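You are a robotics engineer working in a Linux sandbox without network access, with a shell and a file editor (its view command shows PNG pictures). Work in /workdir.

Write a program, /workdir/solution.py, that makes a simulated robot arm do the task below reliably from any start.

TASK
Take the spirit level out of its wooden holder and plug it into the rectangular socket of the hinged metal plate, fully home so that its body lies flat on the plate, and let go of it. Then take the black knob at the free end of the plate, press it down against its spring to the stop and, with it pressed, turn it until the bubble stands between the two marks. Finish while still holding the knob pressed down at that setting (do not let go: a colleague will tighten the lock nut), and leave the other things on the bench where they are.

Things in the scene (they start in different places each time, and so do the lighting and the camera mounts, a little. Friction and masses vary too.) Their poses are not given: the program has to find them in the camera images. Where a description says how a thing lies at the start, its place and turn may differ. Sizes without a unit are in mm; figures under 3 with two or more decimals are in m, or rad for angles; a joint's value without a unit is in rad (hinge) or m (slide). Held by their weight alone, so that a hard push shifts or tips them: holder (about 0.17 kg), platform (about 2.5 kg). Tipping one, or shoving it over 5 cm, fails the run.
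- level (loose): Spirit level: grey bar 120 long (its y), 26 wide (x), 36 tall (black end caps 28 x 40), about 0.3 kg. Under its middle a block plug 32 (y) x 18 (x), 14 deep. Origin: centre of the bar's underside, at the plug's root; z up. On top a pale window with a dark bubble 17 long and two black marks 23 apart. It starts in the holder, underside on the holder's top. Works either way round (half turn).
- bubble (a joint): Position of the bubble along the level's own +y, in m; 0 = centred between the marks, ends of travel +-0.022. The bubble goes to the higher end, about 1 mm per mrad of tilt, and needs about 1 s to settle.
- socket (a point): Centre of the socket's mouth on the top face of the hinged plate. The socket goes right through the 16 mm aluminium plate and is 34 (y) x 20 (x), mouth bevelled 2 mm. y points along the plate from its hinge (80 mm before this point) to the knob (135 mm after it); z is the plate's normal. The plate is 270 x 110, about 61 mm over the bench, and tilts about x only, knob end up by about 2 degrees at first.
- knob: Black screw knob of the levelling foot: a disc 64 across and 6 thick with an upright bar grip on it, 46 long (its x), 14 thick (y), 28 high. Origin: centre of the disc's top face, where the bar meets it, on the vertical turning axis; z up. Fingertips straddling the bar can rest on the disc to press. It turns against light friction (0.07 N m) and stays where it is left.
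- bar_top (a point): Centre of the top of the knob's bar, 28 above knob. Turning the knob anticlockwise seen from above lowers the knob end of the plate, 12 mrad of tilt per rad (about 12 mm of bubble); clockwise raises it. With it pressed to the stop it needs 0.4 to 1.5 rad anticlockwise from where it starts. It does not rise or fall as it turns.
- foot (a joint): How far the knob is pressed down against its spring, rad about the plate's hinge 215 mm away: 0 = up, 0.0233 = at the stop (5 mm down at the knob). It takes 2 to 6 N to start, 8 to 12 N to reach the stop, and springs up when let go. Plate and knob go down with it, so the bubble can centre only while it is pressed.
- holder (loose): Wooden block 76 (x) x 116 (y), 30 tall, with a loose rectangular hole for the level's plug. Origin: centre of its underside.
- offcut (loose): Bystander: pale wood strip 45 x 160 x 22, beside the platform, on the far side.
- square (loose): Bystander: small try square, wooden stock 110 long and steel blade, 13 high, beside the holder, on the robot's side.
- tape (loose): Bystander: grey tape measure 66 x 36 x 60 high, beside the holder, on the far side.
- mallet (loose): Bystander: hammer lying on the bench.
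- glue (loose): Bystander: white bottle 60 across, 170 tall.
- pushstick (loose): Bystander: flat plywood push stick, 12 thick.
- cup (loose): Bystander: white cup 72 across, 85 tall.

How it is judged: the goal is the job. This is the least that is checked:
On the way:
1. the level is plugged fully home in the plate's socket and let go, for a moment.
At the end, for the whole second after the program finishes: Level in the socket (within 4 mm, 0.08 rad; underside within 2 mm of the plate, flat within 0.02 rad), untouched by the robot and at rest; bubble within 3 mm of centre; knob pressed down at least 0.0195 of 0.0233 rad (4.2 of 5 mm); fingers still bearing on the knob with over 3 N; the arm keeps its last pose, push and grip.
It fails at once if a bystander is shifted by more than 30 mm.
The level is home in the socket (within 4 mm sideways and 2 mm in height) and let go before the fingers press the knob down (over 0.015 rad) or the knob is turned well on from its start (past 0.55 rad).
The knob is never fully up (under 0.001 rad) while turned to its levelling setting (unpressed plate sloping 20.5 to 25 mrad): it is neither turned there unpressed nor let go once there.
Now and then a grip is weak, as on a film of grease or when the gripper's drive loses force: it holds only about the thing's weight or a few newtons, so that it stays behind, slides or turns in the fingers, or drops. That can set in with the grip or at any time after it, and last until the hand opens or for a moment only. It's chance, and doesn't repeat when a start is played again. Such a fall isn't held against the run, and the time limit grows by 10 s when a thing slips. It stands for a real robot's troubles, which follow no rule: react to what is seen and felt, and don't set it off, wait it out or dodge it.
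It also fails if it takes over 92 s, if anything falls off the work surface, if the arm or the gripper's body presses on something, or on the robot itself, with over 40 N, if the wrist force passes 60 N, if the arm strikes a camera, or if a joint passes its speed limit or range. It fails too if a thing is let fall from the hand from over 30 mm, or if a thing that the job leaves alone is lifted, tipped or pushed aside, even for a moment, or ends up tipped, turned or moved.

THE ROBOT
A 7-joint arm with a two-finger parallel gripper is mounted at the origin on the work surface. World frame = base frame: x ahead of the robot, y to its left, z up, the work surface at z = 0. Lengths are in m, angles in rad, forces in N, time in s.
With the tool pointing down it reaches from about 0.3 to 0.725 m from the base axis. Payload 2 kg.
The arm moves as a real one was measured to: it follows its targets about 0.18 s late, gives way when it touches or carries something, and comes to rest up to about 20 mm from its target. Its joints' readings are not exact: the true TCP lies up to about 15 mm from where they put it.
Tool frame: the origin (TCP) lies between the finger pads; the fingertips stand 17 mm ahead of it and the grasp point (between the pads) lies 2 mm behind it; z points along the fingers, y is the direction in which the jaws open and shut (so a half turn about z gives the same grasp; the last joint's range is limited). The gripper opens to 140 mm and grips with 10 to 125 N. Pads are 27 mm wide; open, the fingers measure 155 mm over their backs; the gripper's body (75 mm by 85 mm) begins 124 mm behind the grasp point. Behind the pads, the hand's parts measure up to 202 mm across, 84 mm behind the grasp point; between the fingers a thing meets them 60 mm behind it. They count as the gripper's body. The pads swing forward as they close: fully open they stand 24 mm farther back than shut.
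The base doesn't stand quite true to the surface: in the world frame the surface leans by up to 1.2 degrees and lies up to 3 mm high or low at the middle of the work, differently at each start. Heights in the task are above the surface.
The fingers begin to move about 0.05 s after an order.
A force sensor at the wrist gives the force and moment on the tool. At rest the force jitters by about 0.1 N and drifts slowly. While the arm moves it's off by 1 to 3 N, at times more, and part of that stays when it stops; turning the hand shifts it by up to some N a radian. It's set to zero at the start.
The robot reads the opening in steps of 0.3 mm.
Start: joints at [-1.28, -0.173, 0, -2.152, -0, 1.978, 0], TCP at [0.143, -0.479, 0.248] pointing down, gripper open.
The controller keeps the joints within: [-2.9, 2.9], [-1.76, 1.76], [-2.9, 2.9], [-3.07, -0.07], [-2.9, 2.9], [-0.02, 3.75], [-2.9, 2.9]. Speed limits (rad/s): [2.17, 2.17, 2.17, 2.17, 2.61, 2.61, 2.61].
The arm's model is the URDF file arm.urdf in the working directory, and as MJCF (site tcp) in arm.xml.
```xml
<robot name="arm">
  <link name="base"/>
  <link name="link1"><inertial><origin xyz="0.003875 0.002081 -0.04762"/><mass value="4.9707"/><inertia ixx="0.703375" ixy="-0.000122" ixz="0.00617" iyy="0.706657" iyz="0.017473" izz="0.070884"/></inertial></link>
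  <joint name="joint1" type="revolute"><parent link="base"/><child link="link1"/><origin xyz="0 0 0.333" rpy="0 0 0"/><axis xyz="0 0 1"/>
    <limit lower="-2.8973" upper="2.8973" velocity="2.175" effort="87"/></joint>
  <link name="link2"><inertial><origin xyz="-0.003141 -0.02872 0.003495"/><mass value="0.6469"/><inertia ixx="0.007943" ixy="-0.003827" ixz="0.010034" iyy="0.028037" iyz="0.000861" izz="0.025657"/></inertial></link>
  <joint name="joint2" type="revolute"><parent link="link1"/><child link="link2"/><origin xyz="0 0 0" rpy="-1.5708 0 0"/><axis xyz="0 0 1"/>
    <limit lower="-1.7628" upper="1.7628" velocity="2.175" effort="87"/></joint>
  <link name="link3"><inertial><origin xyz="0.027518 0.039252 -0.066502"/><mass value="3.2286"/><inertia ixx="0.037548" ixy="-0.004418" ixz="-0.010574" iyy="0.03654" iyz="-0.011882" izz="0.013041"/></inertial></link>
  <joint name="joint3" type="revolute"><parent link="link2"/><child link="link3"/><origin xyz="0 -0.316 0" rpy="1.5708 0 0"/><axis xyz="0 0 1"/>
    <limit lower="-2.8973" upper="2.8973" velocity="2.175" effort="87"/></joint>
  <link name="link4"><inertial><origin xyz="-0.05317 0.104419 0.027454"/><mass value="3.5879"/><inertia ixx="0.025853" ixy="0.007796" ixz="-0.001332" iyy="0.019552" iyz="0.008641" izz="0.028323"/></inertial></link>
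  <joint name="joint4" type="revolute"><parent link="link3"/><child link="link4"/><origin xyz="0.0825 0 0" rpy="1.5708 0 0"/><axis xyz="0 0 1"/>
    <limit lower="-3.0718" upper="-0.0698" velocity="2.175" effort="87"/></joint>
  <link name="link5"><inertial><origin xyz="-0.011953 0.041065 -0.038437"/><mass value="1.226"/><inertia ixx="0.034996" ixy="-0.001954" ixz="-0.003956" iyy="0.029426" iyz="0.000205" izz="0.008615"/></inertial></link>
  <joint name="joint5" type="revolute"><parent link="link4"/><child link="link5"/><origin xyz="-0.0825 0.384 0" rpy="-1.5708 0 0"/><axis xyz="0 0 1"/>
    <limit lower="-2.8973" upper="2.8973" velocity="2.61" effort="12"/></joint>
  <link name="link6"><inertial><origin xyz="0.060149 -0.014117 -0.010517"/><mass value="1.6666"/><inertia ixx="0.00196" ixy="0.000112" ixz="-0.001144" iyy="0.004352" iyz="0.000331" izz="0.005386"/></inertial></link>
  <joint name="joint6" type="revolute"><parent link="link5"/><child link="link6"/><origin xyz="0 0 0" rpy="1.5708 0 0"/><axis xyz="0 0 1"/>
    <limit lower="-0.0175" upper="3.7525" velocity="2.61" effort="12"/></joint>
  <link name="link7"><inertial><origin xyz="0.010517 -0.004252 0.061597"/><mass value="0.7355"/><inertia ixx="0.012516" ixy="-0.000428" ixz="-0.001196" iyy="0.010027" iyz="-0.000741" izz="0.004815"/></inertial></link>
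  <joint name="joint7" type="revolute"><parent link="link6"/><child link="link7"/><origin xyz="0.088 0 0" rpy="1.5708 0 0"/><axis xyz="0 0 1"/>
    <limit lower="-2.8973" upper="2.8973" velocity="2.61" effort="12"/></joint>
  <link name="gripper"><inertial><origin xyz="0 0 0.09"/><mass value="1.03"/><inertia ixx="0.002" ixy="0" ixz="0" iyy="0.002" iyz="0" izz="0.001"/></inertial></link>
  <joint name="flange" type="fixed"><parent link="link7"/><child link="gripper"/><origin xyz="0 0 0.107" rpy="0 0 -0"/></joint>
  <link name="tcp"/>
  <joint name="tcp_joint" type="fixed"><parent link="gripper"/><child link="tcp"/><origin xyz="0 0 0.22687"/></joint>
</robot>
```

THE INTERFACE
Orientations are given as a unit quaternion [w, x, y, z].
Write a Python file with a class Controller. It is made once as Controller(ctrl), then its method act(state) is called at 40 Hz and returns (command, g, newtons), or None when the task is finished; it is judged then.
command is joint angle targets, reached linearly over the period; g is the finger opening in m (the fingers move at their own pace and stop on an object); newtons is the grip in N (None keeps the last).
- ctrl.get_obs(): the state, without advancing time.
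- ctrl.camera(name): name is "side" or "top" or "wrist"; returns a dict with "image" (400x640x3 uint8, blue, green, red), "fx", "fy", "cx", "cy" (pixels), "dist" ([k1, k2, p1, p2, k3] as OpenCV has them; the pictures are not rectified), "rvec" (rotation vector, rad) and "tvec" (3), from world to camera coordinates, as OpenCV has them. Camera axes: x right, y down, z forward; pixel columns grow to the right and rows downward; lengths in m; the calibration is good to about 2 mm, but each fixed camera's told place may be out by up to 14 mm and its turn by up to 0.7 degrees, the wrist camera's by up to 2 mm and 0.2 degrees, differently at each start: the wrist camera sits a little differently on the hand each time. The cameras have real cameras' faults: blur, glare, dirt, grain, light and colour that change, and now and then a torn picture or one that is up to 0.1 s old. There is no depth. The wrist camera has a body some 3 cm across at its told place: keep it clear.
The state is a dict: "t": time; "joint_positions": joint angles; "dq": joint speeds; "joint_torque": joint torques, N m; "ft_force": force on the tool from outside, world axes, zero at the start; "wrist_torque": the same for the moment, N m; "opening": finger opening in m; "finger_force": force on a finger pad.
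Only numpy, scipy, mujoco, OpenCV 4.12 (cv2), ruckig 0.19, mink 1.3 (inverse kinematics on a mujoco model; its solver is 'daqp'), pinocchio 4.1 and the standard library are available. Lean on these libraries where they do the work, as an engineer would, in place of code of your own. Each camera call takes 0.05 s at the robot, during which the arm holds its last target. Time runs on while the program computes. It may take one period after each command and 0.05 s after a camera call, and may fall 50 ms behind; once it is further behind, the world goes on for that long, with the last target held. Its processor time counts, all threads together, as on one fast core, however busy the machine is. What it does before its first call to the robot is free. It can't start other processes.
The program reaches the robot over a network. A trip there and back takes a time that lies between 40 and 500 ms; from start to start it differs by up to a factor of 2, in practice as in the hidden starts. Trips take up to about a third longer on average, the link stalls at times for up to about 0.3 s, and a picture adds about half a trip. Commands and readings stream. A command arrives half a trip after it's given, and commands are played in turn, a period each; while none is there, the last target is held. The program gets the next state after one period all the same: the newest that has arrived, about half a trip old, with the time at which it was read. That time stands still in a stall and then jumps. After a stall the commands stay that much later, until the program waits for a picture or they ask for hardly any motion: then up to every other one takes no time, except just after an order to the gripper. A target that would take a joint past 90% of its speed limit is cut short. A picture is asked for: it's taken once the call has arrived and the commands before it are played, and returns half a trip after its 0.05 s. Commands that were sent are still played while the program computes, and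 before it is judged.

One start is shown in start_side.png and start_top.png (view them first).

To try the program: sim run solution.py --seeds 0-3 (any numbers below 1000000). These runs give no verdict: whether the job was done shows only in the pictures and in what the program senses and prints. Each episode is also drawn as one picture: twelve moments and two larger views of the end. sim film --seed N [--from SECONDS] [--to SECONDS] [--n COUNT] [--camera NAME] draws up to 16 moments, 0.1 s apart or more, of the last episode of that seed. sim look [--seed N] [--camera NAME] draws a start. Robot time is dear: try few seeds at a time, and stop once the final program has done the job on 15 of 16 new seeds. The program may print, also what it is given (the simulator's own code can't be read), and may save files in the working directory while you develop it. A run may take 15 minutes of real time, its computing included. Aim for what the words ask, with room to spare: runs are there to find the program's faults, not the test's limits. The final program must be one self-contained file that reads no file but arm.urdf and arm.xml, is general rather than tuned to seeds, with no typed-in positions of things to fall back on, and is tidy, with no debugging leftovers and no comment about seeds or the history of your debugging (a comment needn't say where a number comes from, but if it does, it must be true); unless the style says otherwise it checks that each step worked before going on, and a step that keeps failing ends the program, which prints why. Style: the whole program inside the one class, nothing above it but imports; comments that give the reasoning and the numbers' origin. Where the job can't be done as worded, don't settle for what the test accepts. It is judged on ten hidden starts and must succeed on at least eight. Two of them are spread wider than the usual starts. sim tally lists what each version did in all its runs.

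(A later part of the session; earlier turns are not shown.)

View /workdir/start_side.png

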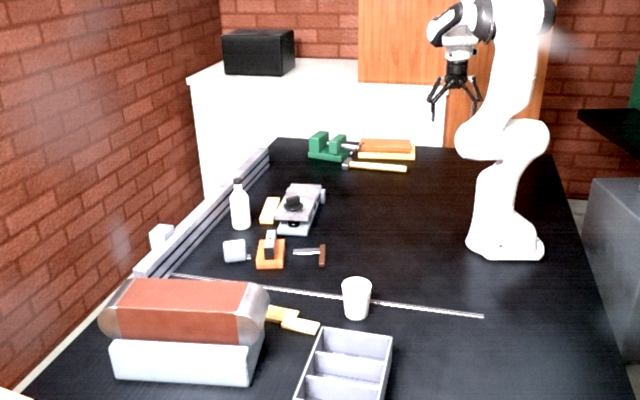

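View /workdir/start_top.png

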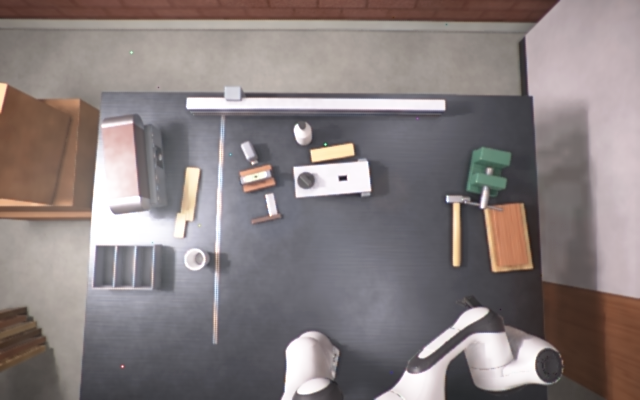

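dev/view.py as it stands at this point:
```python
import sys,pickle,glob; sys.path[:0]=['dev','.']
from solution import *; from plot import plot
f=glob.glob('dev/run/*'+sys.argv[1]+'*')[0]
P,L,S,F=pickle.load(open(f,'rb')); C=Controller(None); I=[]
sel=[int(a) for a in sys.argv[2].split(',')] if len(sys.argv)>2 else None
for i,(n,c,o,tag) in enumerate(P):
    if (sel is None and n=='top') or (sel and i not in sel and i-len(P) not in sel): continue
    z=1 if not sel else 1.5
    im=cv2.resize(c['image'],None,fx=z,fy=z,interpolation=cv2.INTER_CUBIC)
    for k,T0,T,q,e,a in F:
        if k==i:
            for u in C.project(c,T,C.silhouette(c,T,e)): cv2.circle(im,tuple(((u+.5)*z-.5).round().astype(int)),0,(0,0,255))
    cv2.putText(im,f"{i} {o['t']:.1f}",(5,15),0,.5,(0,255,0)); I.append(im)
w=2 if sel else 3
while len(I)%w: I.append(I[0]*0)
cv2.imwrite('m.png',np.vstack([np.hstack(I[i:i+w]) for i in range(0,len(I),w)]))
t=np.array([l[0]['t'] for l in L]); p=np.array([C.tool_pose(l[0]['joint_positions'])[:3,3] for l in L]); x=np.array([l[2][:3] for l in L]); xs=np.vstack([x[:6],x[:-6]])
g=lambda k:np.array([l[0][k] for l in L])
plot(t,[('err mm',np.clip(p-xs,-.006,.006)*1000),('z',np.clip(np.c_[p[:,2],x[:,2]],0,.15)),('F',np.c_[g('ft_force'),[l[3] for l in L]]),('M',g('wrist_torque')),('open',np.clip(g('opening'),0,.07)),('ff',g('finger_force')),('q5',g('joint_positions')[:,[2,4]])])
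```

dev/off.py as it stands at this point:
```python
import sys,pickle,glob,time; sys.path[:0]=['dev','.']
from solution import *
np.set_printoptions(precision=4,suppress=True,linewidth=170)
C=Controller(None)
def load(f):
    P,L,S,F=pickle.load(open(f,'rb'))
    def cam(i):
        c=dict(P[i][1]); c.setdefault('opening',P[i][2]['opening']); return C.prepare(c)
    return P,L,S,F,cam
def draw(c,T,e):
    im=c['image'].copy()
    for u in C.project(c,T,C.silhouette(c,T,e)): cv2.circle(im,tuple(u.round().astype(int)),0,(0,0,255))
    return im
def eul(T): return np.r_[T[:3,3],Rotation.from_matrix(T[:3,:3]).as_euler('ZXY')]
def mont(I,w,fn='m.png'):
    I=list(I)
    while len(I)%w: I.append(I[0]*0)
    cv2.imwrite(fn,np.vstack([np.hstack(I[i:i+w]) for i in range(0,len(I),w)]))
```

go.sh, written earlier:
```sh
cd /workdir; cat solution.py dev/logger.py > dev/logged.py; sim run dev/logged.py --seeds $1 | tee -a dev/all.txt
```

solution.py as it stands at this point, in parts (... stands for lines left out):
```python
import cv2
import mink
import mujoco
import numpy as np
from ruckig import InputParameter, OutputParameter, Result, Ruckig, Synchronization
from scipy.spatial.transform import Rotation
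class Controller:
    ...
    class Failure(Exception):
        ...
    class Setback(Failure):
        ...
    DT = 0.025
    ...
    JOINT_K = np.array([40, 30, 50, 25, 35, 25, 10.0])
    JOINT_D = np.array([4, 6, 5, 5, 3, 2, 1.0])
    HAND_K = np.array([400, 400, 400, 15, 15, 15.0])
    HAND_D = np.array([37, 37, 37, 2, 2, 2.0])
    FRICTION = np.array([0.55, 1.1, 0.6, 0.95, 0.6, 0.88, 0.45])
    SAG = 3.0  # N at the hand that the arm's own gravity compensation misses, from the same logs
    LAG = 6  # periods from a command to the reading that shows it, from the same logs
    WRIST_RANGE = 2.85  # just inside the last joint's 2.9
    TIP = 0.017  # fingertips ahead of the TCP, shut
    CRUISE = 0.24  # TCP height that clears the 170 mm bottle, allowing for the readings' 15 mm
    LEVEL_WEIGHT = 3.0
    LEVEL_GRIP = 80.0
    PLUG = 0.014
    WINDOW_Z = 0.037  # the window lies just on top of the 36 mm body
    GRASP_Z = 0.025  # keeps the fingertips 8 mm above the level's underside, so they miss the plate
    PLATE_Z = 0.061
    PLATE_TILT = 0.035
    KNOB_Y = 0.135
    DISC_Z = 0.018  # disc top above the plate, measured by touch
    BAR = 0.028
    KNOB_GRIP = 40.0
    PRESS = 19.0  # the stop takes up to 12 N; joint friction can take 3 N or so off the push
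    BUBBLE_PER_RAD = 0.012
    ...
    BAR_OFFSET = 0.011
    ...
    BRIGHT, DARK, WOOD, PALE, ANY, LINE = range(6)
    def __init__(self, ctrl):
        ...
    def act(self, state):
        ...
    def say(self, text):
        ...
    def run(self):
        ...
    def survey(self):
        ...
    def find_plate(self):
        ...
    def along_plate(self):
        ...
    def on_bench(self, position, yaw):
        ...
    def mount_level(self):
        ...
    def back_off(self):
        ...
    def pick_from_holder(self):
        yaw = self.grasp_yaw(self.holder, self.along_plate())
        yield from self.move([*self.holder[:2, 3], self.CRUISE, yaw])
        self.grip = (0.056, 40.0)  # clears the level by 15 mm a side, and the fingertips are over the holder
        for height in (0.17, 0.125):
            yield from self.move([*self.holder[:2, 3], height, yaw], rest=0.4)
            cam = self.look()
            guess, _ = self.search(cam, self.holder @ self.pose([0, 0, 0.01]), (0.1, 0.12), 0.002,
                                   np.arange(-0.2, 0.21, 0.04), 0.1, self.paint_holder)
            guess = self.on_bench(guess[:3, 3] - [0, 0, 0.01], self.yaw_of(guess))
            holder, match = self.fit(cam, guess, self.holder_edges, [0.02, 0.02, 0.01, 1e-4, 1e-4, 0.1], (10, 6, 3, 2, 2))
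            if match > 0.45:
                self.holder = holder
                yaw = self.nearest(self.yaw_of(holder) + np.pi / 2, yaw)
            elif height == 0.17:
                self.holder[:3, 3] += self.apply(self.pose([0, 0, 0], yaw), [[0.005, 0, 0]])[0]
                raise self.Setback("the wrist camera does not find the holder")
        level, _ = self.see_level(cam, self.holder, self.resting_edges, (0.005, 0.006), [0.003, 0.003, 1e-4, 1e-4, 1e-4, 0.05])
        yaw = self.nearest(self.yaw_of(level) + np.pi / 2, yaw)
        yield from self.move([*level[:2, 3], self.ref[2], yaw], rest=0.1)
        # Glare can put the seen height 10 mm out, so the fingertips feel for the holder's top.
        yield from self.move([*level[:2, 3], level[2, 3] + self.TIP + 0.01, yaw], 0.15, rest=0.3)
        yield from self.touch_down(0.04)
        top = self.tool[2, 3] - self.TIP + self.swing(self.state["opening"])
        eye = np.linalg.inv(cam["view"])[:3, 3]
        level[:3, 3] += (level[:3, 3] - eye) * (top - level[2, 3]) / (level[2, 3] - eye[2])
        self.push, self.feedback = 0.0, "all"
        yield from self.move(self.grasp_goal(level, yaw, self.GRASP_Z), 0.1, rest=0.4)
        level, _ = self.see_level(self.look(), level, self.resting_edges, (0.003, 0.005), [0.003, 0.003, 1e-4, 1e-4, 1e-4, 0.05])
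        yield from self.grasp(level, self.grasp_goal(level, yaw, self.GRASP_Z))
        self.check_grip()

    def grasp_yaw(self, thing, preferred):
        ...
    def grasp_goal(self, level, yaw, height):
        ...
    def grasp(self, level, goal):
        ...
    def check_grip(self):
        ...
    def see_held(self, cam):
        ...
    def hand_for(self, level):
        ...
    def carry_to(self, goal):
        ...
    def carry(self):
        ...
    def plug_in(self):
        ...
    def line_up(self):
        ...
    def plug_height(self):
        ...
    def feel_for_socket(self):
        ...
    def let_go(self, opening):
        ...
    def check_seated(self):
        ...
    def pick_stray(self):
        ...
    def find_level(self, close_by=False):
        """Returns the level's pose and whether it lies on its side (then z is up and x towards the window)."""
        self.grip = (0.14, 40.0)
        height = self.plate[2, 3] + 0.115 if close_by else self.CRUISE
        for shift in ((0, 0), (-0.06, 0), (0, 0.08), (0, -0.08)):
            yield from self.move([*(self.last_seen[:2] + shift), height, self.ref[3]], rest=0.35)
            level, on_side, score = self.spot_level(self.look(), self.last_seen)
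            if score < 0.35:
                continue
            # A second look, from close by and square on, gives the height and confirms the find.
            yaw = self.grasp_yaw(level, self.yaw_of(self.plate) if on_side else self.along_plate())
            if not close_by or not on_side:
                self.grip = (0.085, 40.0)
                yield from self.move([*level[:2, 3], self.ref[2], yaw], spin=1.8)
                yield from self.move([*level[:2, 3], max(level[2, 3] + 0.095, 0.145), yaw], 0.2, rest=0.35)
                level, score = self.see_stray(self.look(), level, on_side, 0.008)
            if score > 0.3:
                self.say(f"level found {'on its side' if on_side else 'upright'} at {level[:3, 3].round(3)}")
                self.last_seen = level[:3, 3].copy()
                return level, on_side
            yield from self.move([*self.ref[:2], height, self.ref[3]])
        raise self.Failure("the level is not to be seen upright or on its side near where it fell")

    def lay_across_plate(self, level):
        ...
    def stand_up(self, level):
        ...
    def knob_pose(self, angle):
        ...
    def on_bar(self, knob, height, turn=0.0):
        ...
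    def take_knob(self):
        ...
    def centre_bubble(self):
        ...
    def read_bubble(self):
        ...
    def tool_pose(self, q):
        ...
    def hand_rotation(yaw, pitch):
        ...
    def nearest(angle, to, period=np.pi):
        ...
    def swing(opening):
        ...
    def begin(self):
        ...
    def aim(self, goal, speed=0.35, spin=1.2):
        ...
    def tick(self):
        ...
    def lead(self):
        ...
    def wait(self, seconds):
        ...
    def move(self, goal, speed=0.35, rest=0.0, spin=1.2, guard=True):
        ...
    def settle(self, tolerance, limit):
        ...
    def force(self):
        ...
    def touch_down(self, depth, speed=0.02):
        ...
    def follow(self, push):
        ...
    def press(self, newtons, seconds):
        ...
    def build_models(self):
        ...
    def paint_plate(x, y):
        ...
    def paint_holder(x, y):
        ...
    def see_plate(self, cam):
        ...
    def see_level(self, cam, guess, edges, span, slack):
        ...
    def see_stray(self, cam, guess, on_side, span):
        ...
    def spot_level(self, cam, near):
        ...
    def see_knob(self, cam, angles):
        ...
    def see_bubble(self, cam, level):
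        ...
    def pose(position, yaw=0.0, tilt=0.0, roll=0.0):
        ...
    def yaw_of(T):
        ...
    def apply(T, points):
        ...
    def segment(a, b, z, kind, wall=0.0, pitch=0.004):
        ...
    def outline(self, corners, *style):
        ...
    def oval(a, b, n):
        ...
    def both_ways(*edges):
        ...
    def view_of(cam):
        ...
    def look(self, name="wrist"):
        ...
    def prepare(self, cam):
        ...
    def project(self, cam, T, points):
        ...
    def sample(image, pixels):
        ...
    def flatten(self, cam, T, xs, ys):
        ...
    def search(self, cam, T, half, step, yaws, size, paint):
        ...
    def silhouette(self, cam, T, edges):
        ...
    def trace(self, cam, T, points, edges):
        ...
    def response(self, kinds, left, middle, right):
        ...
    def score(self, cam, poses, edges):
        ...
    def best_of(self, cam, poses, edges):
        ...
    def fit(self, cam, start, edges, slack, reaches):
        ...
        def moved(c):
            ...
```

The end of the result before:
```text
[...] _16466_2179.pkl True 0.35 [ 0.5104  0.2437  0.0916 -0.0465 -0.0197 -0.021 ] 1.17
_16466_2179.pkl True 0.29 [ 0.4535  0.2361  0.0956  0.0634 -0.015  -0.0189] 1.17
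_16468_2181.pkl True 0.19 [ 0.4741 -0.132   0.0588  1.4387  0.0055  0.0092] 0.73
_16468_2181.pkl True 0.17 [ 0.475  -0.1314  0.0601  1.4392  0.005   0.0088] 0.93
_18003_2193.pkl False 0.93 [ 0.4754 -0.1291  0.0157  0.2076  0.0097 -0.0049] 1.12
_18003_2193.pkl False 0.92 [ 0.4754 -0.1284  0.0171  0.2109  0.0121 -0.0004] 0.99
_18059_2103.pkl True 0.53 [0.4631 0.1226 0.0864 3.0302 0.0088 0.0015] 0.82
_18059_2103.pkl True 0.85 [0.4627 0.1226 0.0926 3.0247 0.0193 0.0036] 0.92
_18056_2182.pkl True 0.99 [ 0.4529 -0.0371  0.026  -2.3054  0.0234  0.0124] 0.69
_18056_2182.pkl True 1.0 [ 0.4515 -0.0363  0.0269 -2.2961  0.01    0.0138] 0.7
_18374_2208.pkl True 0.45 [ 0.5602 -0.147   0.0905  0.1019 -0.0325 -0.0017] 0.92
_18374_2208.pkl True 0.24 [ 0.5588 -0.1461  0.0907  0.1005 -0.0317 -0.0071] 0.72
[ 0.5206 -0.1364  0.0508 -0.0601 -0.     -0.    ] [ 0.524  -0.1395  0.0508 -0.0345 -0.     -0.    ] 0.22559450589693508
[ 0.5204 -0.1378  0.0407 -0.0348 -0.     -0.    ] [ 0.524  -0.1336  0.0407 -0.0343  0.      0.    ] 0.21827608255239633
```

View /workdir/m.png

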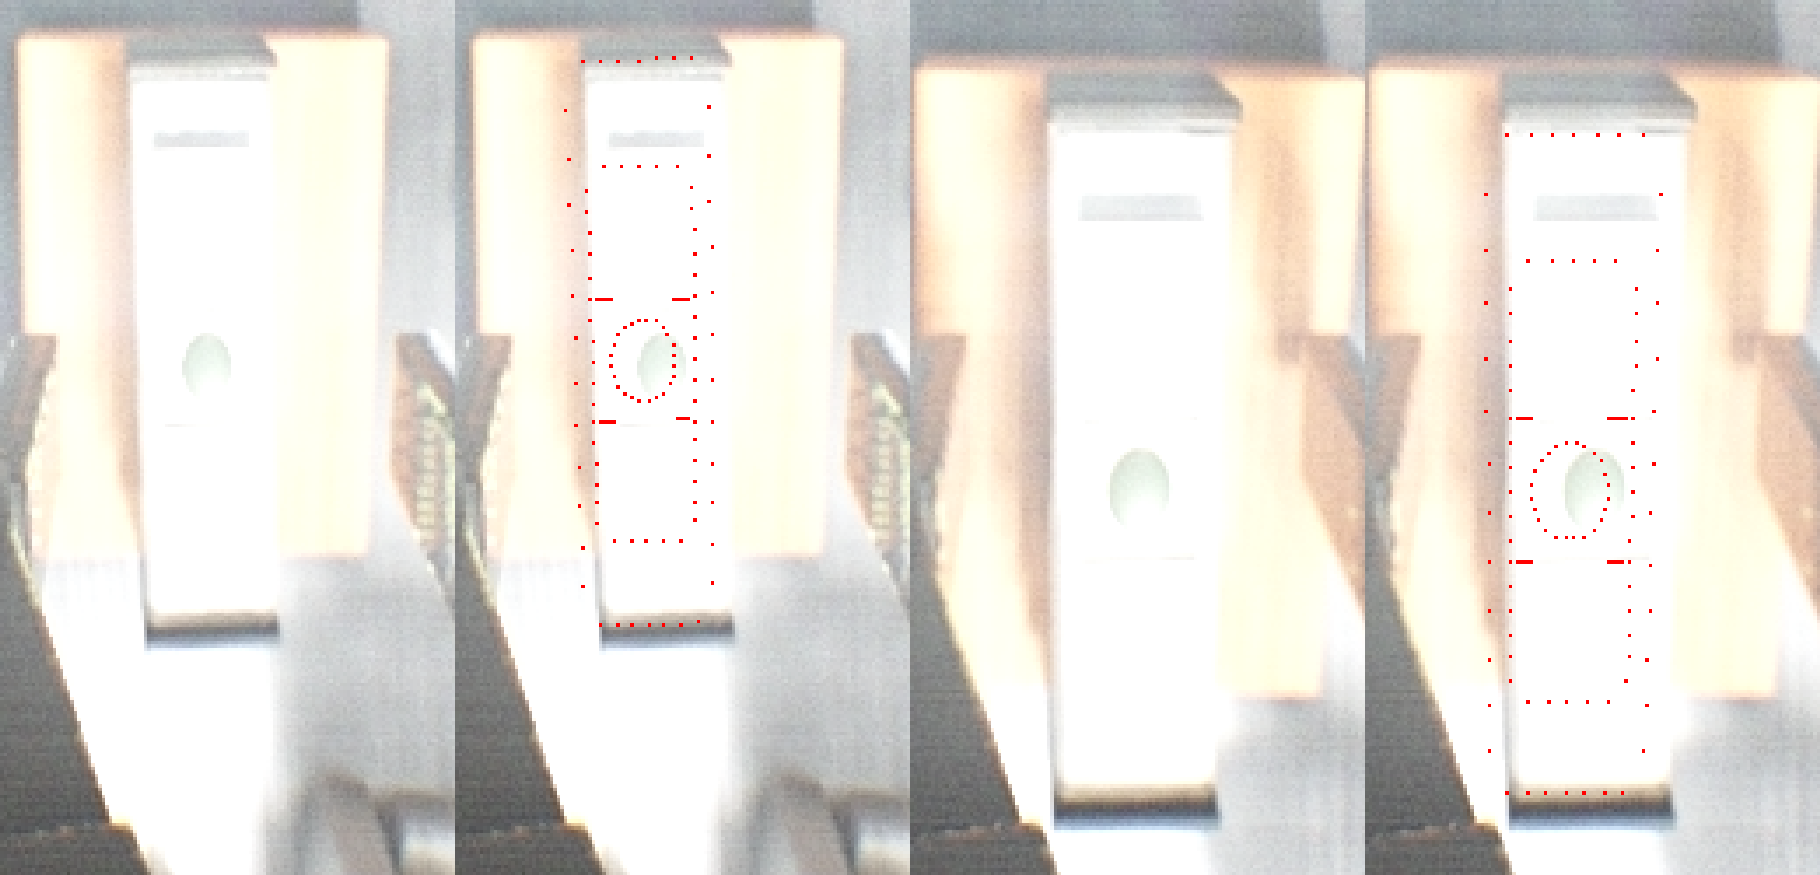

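```bash
cd /workdir; python3 - <<'E'
s=open('solution.py').read()
def rep(a,b):
    global s
    assert s.count(a)==1,(s.count(a),a); s=s.replace(a,b)
rep("self.resting_edges, (0.005, 0.006), [0.003, 0.003,","self.resting_edges, (0.001, 0.006), [0.0005, 0.003,")
rep("self.resting_edges, (0.003, 0.005), [0.003, 0.003,","self.resting_edges, (0.001, 0.005), [0.0005, 0.003,")
rep("if score < 0.35:","if score < 0.4:"); rep("            if score > 0.3:","            if score >= 0.4:")
open('solution.py','w').write(s)
E
bash dev/go.sh 16,11,9,40,41,42
```

```text
seed 16: ran (41.63 s, 1.57 s of it while the program computed)
  peaks (forces smoothed over 0.04 s; joint_speed as a share of its limit): {'wrist_N': 21.41, 'joint_speed': 0.55}
  printed:
      4.4 s  socket at [ 0.677 -0.18   0.079]
     14.7 s  level in hand
     23.1 s  felt for the socket, sank 4 mm
     24.6 s  level pushed down to +0.2 mm from the plate
     27.9 s  level seated, [-1.2  1.9  0.7] mm from the socket as seen
     35.2 s  knob pressed with 18 N, a further 5.3 mm after the touch
     36.7 s  bubble at +9.7 mm, knob turned 0.00 rad, pressed with 19 N
     39.9 s  bubble at -0.4 mm, knob turned 0.81 rad, pressed with 21 N
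     39.9 s  done, holding the knob down
    dev/run/23073_24261_3990.pkl
seed 11: ran (42.05 s, 1.59 s of it while the program computed)
  peaks (forces smoothed over 0.04 s; joint_speed as a share of its limit): {'wrist_N': 22.72, 'joint_speed': 0.62}
  printed:
      4.5 s  socket at [0.412 0.262 0.071]
     15.2 s  level in hand
     23.5 s  felt for the socket, sank 4 mm
     25.0 s  level pushed down to -2.2 mm from the plate
     28.4 s  level seated, [-1.5 -1.  -1.3] mm from the socket as seen
     35.7 s  knob pressed with 18 N, a further 4.4 mm after the touch
     37.2 s  bubble at +10.4 mm, knob turned 0.00 rad, pressed with 19 N
     40.5 s  bubble at -0.2 mm, knob turned 0.87 rad, pressed with 19 N
     40.5 s  done, holding the knob down
    dev/run/23074_24263_4052.pkl
seed 9: ran (53.73 s, 1.52 s of it while the program computed)
  peaks (forces smoothed over 0.04 s; joint_speed as a share of its limit): {'wrist_N': 24.38, 'joint_speed': 0.6}
  printed:
      4.8 s  socket at [ 0.603 -0.171  0.074]
     14.9 s  level in hand
     23.7 s  felt for the socket, sank 5 mm
     25.2 s  level pushed down to +0.0 mm from the plate
     28.6 s  level seated, [-0.7  2.2  1.7] mm from the socket as seen
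     35.9 s  knob pressed with 18 N, a further 5.1 mm after the touch
     37.4 s  bubble at +10.9 mm, knob turned 0.00 rad, pressed with 19 N
     41.0 s  bubble at -12.8 mm, knob turned 0.91 rad, pressed with 19 N
     44.5 s  bubble at +2.4 mm, knob turned -0.16 rad, pressed with 24 N
     46.9 s  bubble at -12.8 mm, knob turned 0.04 rad, pressed with 19 N
     52.4 s  stopped: the bubble cannot be read
    dev/run/23097_24267_5238.pkl
seed 40: ran (54.08 s, 1.57 s of it while the program computed)
  peaks (forces smoothed over 0.04 s; joint_speed as a share of its limit): {'wrist_N': 24.07, 'joint_speed': 0.56}
  printed:
      4.4 s  socket at [ 0.591 -0.274  0.073]
     14.6 s  level in hand
     22.6 s  level pushed down to +3.8 mm from the plate
     25.9 s  level seated, [-0.5 -0.1  2.3] mm from the socket as seen
     33.4 s  knob pressed with 18 N, a further 5.0 mm after the touch
     34.9 s  bubble at +13.4 mm, knob turned 0.00 rad, pressed with 19 N
     39.1 s  bubble at -11.5 mm, knob turned 1.12 rad, pressed with 21 N
     42.6 s  bubble at +11.2 mm, knob turned 0.16 rad, pressed with 22 N
     46.0 s  bubble at -13.1 mm, knob turned 1.09 rad, pressed with 21 N
     49.7 s  bubble at -3.7 mm, knob turned -0.00 rad, pressed with 22 N
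     52.5 s  bubble at -0.0 mm, knob turned -0.31 rad, pressed with 23 N
     52.5 s  done, holding the knob down
    dev/run/23098_24271_5251.pkl
seed 41: ran (41.71 s, 1.55 s of it while the program computed)
  peaks (forces smoothed over 0.04 s; joint_speed as a share of its limit): {'wrist_N': 20.87, 'joint_speed': 0.55}
  printed:
      4.8 s  socket at [0.646 0.038 0.08 ]
     15.3 s  level in hand
     23.1 s  felt for the socket, sank 5 mm
     24.7 s  level pushed down to -3.1 mm from the plate
     28.0 s  level seated, [-1.2  1.7  0.6] mm from the socket as seen
     35.3 s  knob pressed with 18 N, a further 5.1 mm after the touch
     36.8 s  bubble at +11.2 mm, knob turned 0.00 rad, pressed with 19 N
     40.2 s  bubble at -0.4 mm, knob turned 0.93 rad, pressed with 20 N
     40.2 s  done, holding the knob down
    dev/run/23144_27777_4019.pkl
seed 42: ran (48.09 s, 1.56 s of it while the program computed)
  peaks (forces smoothed over 0.04 s; joint_speed as a share of its limit): {'wrist_N': 23.41, 'joint_speed': 0.57}
  printed:
      4.6 s  socket at [0.613 0.182 0.078]
     14.9 s  level in hand
     22.8 s  felt for the socket, sank 5 mm
     24.3 s  level pushed down to +0.1 mm from the plate
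     27.7 s  level seated, [-1.3  1.1  0.4] mm from the socket as seen
     35.1 s  knob pressed with 18 N, a further 4.2 mm after the touch
     36.7 s  bubble at +20.3 mm, knob turned 0.00 rad, pressed with 19 N
     41.0 s  bubble at -10.3 mm, knob turned 1.60 rad, pressed with 20 N
     44.3 s  bubble at -2.1 mm, knob turned 0.74 rad, pressed with 22 N
     46.6 s  bubble at -0.0 mm, knob turned 0.57 rad, pressed with 23 N
     46.6 s  done, holding the knob down
    dev/run/23158_27780_4657.pkl
seed 9 drawn, picture: /workdir/pics/film_27_9.png
seed 11 drawn, picture: /workdir/pics/film_27_11.png
seed 16 drawn, picture: /workdir/pics/film_27_16.png
seed 40 drawn, picture: /workdir/pics/film_27_40.png
seed 41 drawn, picture: /workdir/pics/film_27_41.png
seed 42 drawn, picture: /workdir/pics/film_27_42.png
6 run
```

```bash
cd /workdir; python3 dev/view.py 27780 -8,-6,-4,-1; mv m.png m2.png; mv p.png p2.png; python3 dev/view.py 24271 -12,-10,-8,-1; python3 - <<'E'
import sys; sys.path.insert(0,'dev')
from off import *
P,L,S,F,cam=load(glob.glob('dev/run/*27780*')[0])
for k,T0,T,q,e,a in F:
    if k>8: print(k,len(e),round(q,2),eul(T),(np.linalg.inv(T0)@T)[:3,3]*1000)
E
```

View /workdir/m2.png

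View /workdir/m.png

View /workdir/p2.png

```text
9 152 0.99 [ 0.612   0.1852  0.0798  0.1352  0.0515 -0.012 ] [-0.1041  0.1654  0.6674]
9 48 0.77 [ 0.5933  0.3186  0.1047  0.1352 -0.      0.    ] [-0.4101  0.8009 -0.0015]
10 152 1.0 [ 0.612   0.1853  0.0801  0.1349  0.0508 -0.0121] [-0.0497  0.1175  0.309 ]
10 48 0.73 [ 0.5932  0.3187  0.1049  0.1349 -0.      0.    ] [-0.4409  0.7102 -0.0018]
11 152 0.99 [ 0.6117  0.1859  0.0802  0.135   0.0495 -0.0123] [-0.225   0.5833  0.1252]
11 48 0.71 [ 0.5929  0.3189  0.1049  0.135  -0.      0.    ] [-0.4806  0.368  -0.0024]
12 152 0.86 [ 0.6114  0.1787  0.0789  0.1317  0.0488 -0.0118] [-1.2601 -7.0991 -1.    ]
12 106 0.53 [ 0.6105  0.176   0.0784  0.1394  0.0487 -0.0131] [-0.1974  0.3436 -0.2929]
13 152 0.88 [ 0.6115  0.1785  0.078   0.1307  0.0483 -0.0115] [ 0.0846 -0.3266 -0.8225]
13 106 0.55 [ 0.6107  0.1759  0.0776  0.1386  0.0482 -0.0126] [-0.1618  0.583  -0.3192]
14 152 0.75 [ 0.6147  0.1833  0.0781  0.1348  0.0481 -0.0118] [ 3.805   4.3266 -0.2384]
14 106 0.54 [ 0.6122  0.1889  0.0787  0.1137  0.0474 -0.0107] [0.3261 1.9864 0.392 ]
15 152 0.72 [ 0.6147  0.1834  0.0778  0.1348  0.048  -0.012 ] [-0.0026  0.1229 -0.2519]
15 106 0.53 [ 0.6122  0.1889  0.0785  0.1138  0.0473 -0.0109] [0.261  1.7902 0.4351]
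16 152 0.91 [ 0.6111  0.1928  0.0771  0.1361  0.0468 -0.0123] [-2.2553  9.7539 -1.1487]
16 106 0.82 [ 0.6102  0.1882  0.0768  0.1307  0.0469 -0.0125] [-0.567  -0.4274 -0.0536]
17 152 0.83 [ 0.611   0.1933  0.0761  0.136   0.0459 -0.0125] [-0.0769  0.4495 -0.9781]
17 106 0.8 [ 0.6101  0.188   0.076   0.1306  0.046  -0.0129] [-0.5749 -0.0927  0.0741]
18 152 0.92 [ 0.6107  0.1945  0.0754  0.1372  0.0448 -0.0126] [-0.168   1.1895 -0.7725]
18 106 0.82 [ 0.61    0.1877  0.075   0.1322  0.0449 -0.0125] [-0.6279 -0.5829 -0.116 ]
19 152 0.83 [ 0.6107  0.1946  0.0748  0.1389  0.0441 -0.0127] [ 0.0444  0.1219 -0.6187]
19 106 0.82 [ 0.61    0.1876  0.0743  0.1324  0.0442 -0.0125] [-0.702  -0.9136 -0.1844]
```

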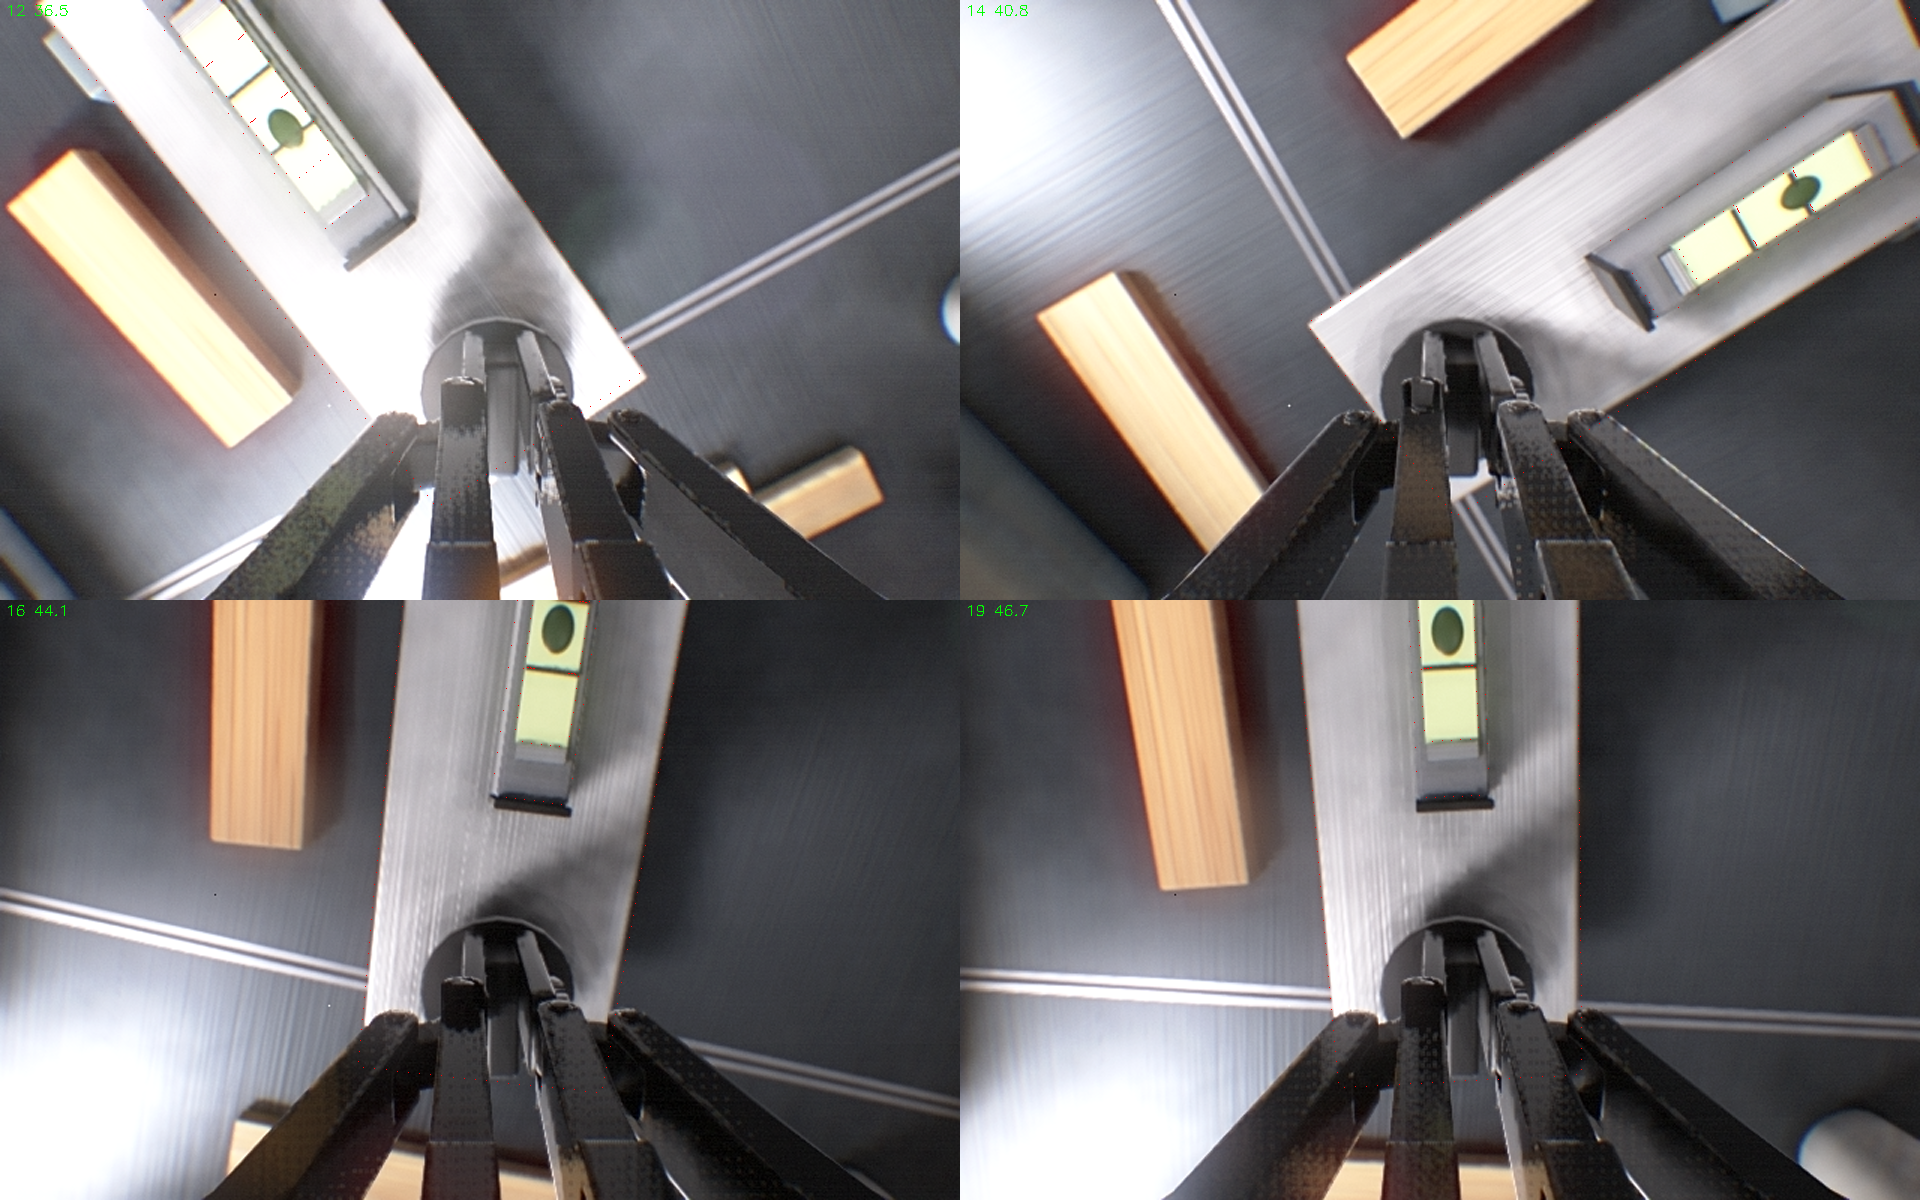

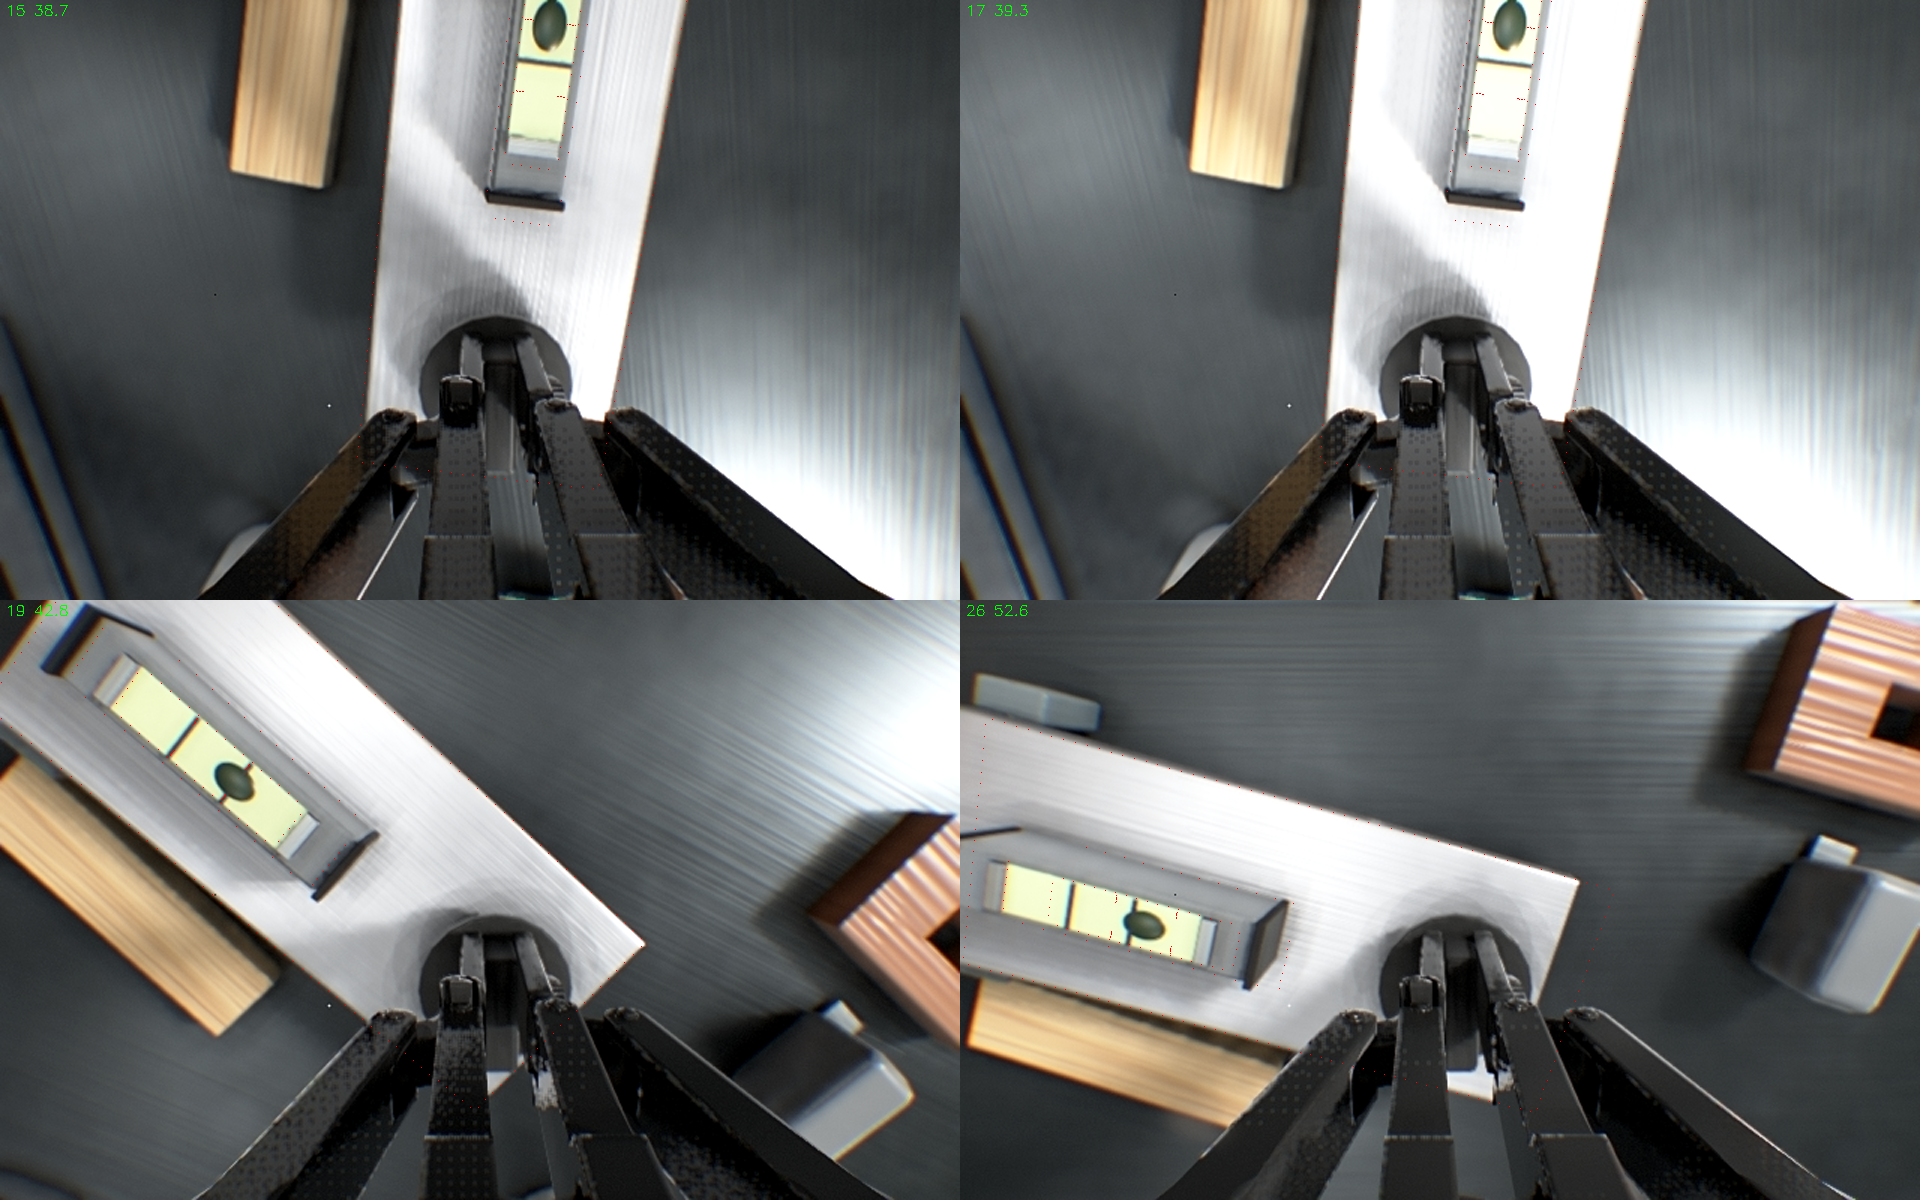

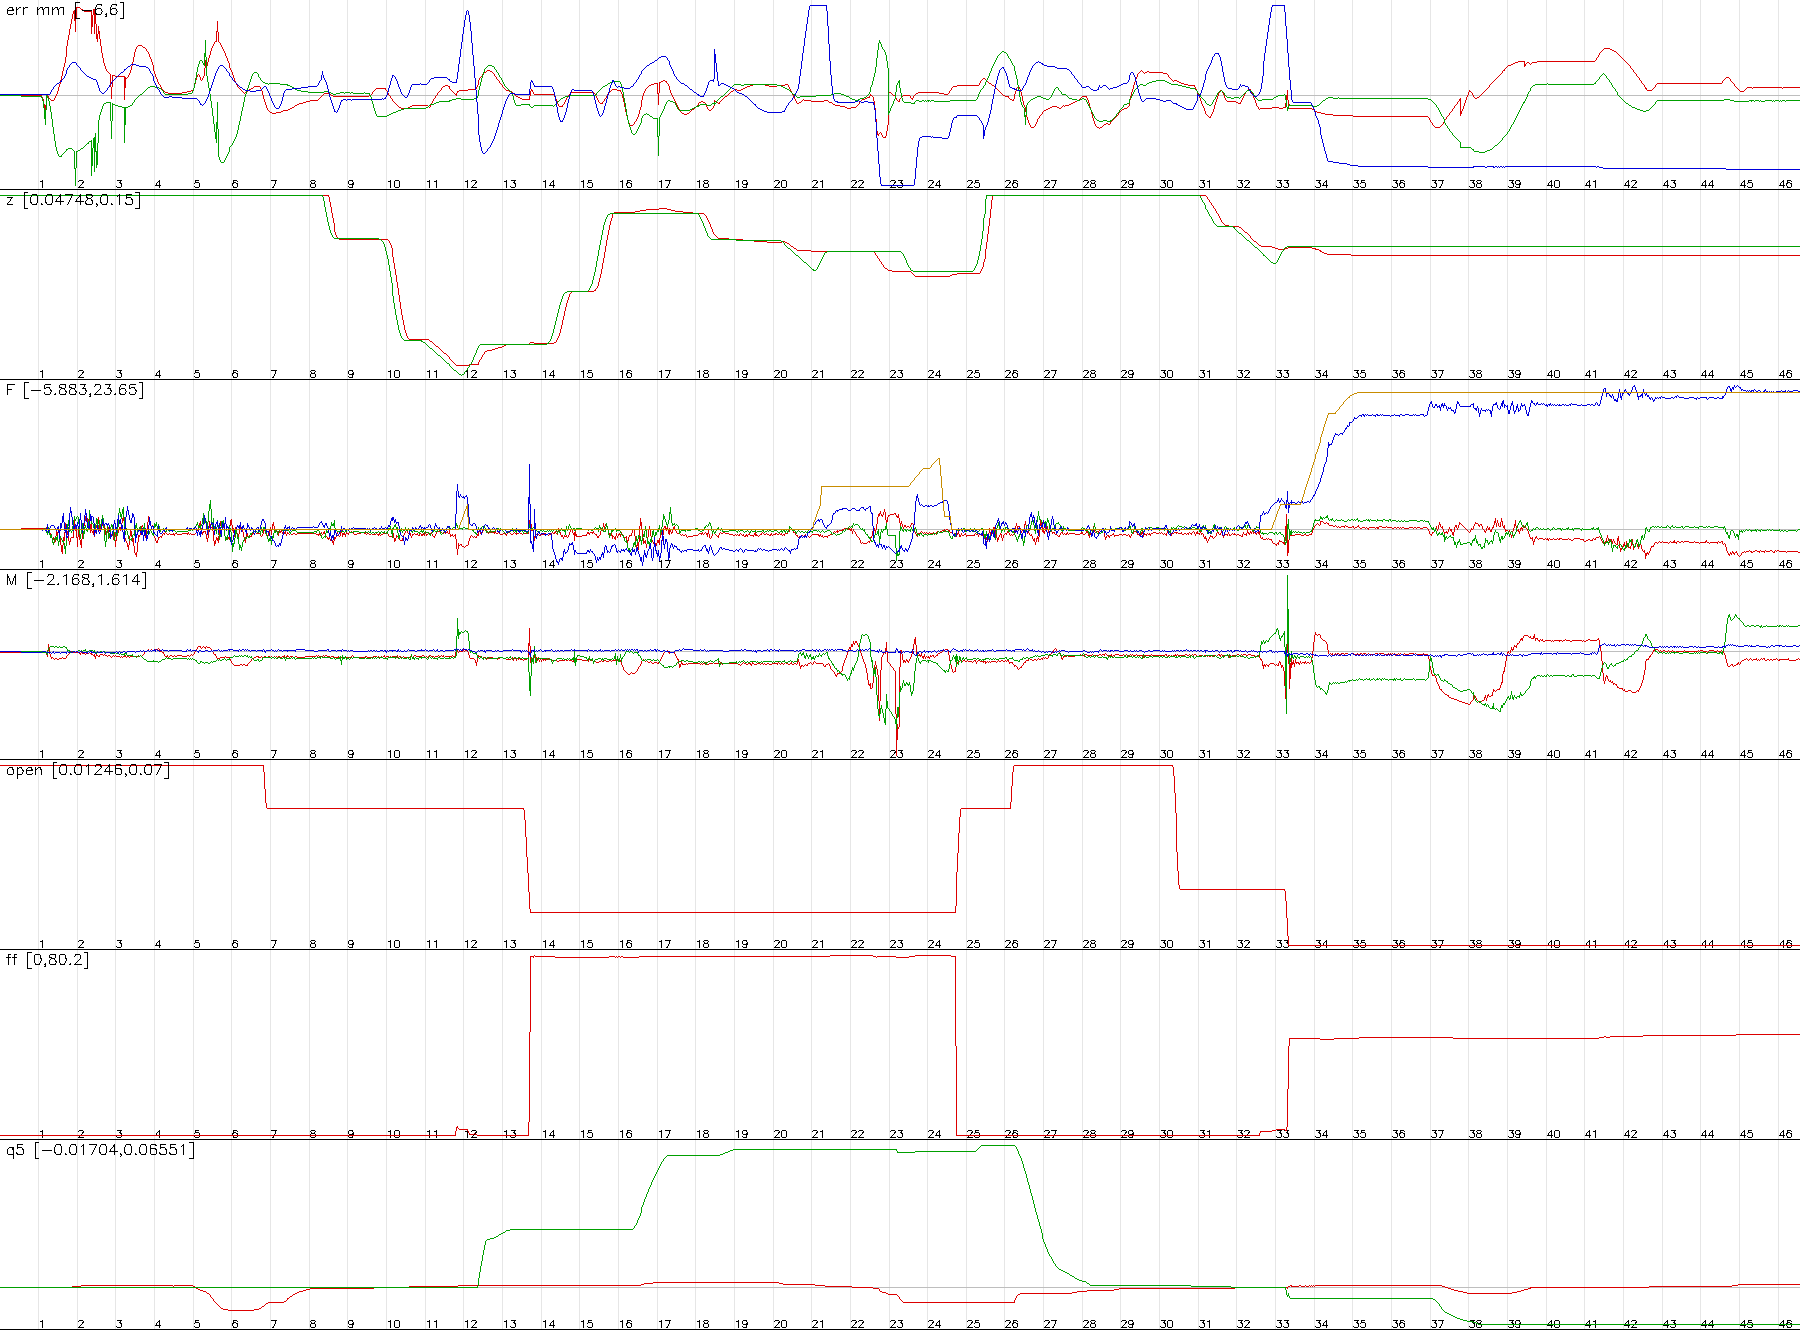

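```bash
cd /workdir; cat > dev/t_ins.py <<'E'
from off import *
for f in sorted(glob.glob('dev/run/*')):
    P,L,S,F,cam=load(f); th=[t for t,s in S if 'pushed down' in s][0]; k=max(i for i,p in enumerate(P) if p[2]['t']<th); c=cam(k)
    pl=[x for x in F if x[0]==k and len(x[4])==152][0][2]; lv=[x for x in F if x[0]==k and len(x[4])==106][0][2]
    held=np.linalg.inv(c['tool'])@lv
    rel=lambda l:np.linalg.inv(pl)@C.tool_pose(l[0]['joint_positions'])@held
    tip=lambda l:(rel(l)@[0,0,-.014,1])[:3]*1000
    ls=[l for l in L if P[k][2]['t']<l[0]['t']<=th]; first=[l for l in ls if l[3]>0][0]
    print(f[-15:],'held',held[:3,3]*1000,'touch',tip(first).round(1),eul(rel(first))[3:].round(3),'home',tip(ls[-1]).round(1),eul(rel(ls[-1]))[3:].round(3),eul(pl)[4:])
E
python3 dev/t_ins.py; python3 dev/view.py 24261 6,7,8,9
```

```text
_24261_3990.pkl held [ 0.262  -0.7246 26.3114] touch [ 0.1 -0.9  0. ] [ 0.001 -0.001  0.01 ] home [ -2.2   2.5 -13.8] [0.002 0.    0.016] [ 0.0284 -0.0131]
_24263_4052.pkl held [-0.9539 -1.6536 27.8352] touch [ 1.1 -0.3 -2.7] [-0.001  0.001  0.012] home [ -4.   -1.6 -16.2] [ 0.004 -0.002  0.016] [ 0.0474 -0.015 ]
_24267_5238.pkl held [-0.2237 -1.8104 26.0929] touch [ 1.7 -1.6  0.2] [ 0.001 -0.002  0.003] home [ -2.    2.4 -14. ] [0.008 0.005 0.008] [ 0.0286 -0.0067]
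_24271_5251.pkl held [ 0.5225  0.3852 26.1807] touch [ 0.2 -0.4 -9.7] [0.    0.    0.003] home [ -0.1  -0.3 -10.2] [0.001 0.001 0.004] [ 0.0364 -0.0036]
_27777_4019.pkl held [-0.591  -1.1054 25.767 ] touch [-0.2 -0.6 -2.7] [-0.001 -0.     0.013] home [ -1.9   2.9 -17.1] [ 0.01  -0.001  0.013] [ 0.0218 -0.0151]
_27780_4657.pkl held [ 0.7951 -0.1617 25.7103] touch [-0.6 -0.3  0.7] [-0.001  0.     0.01 ] home [ -2.4   2.2 -13.9] [ 0.002 -0.004  0.012] [ 0.0533 -0.0121]
```

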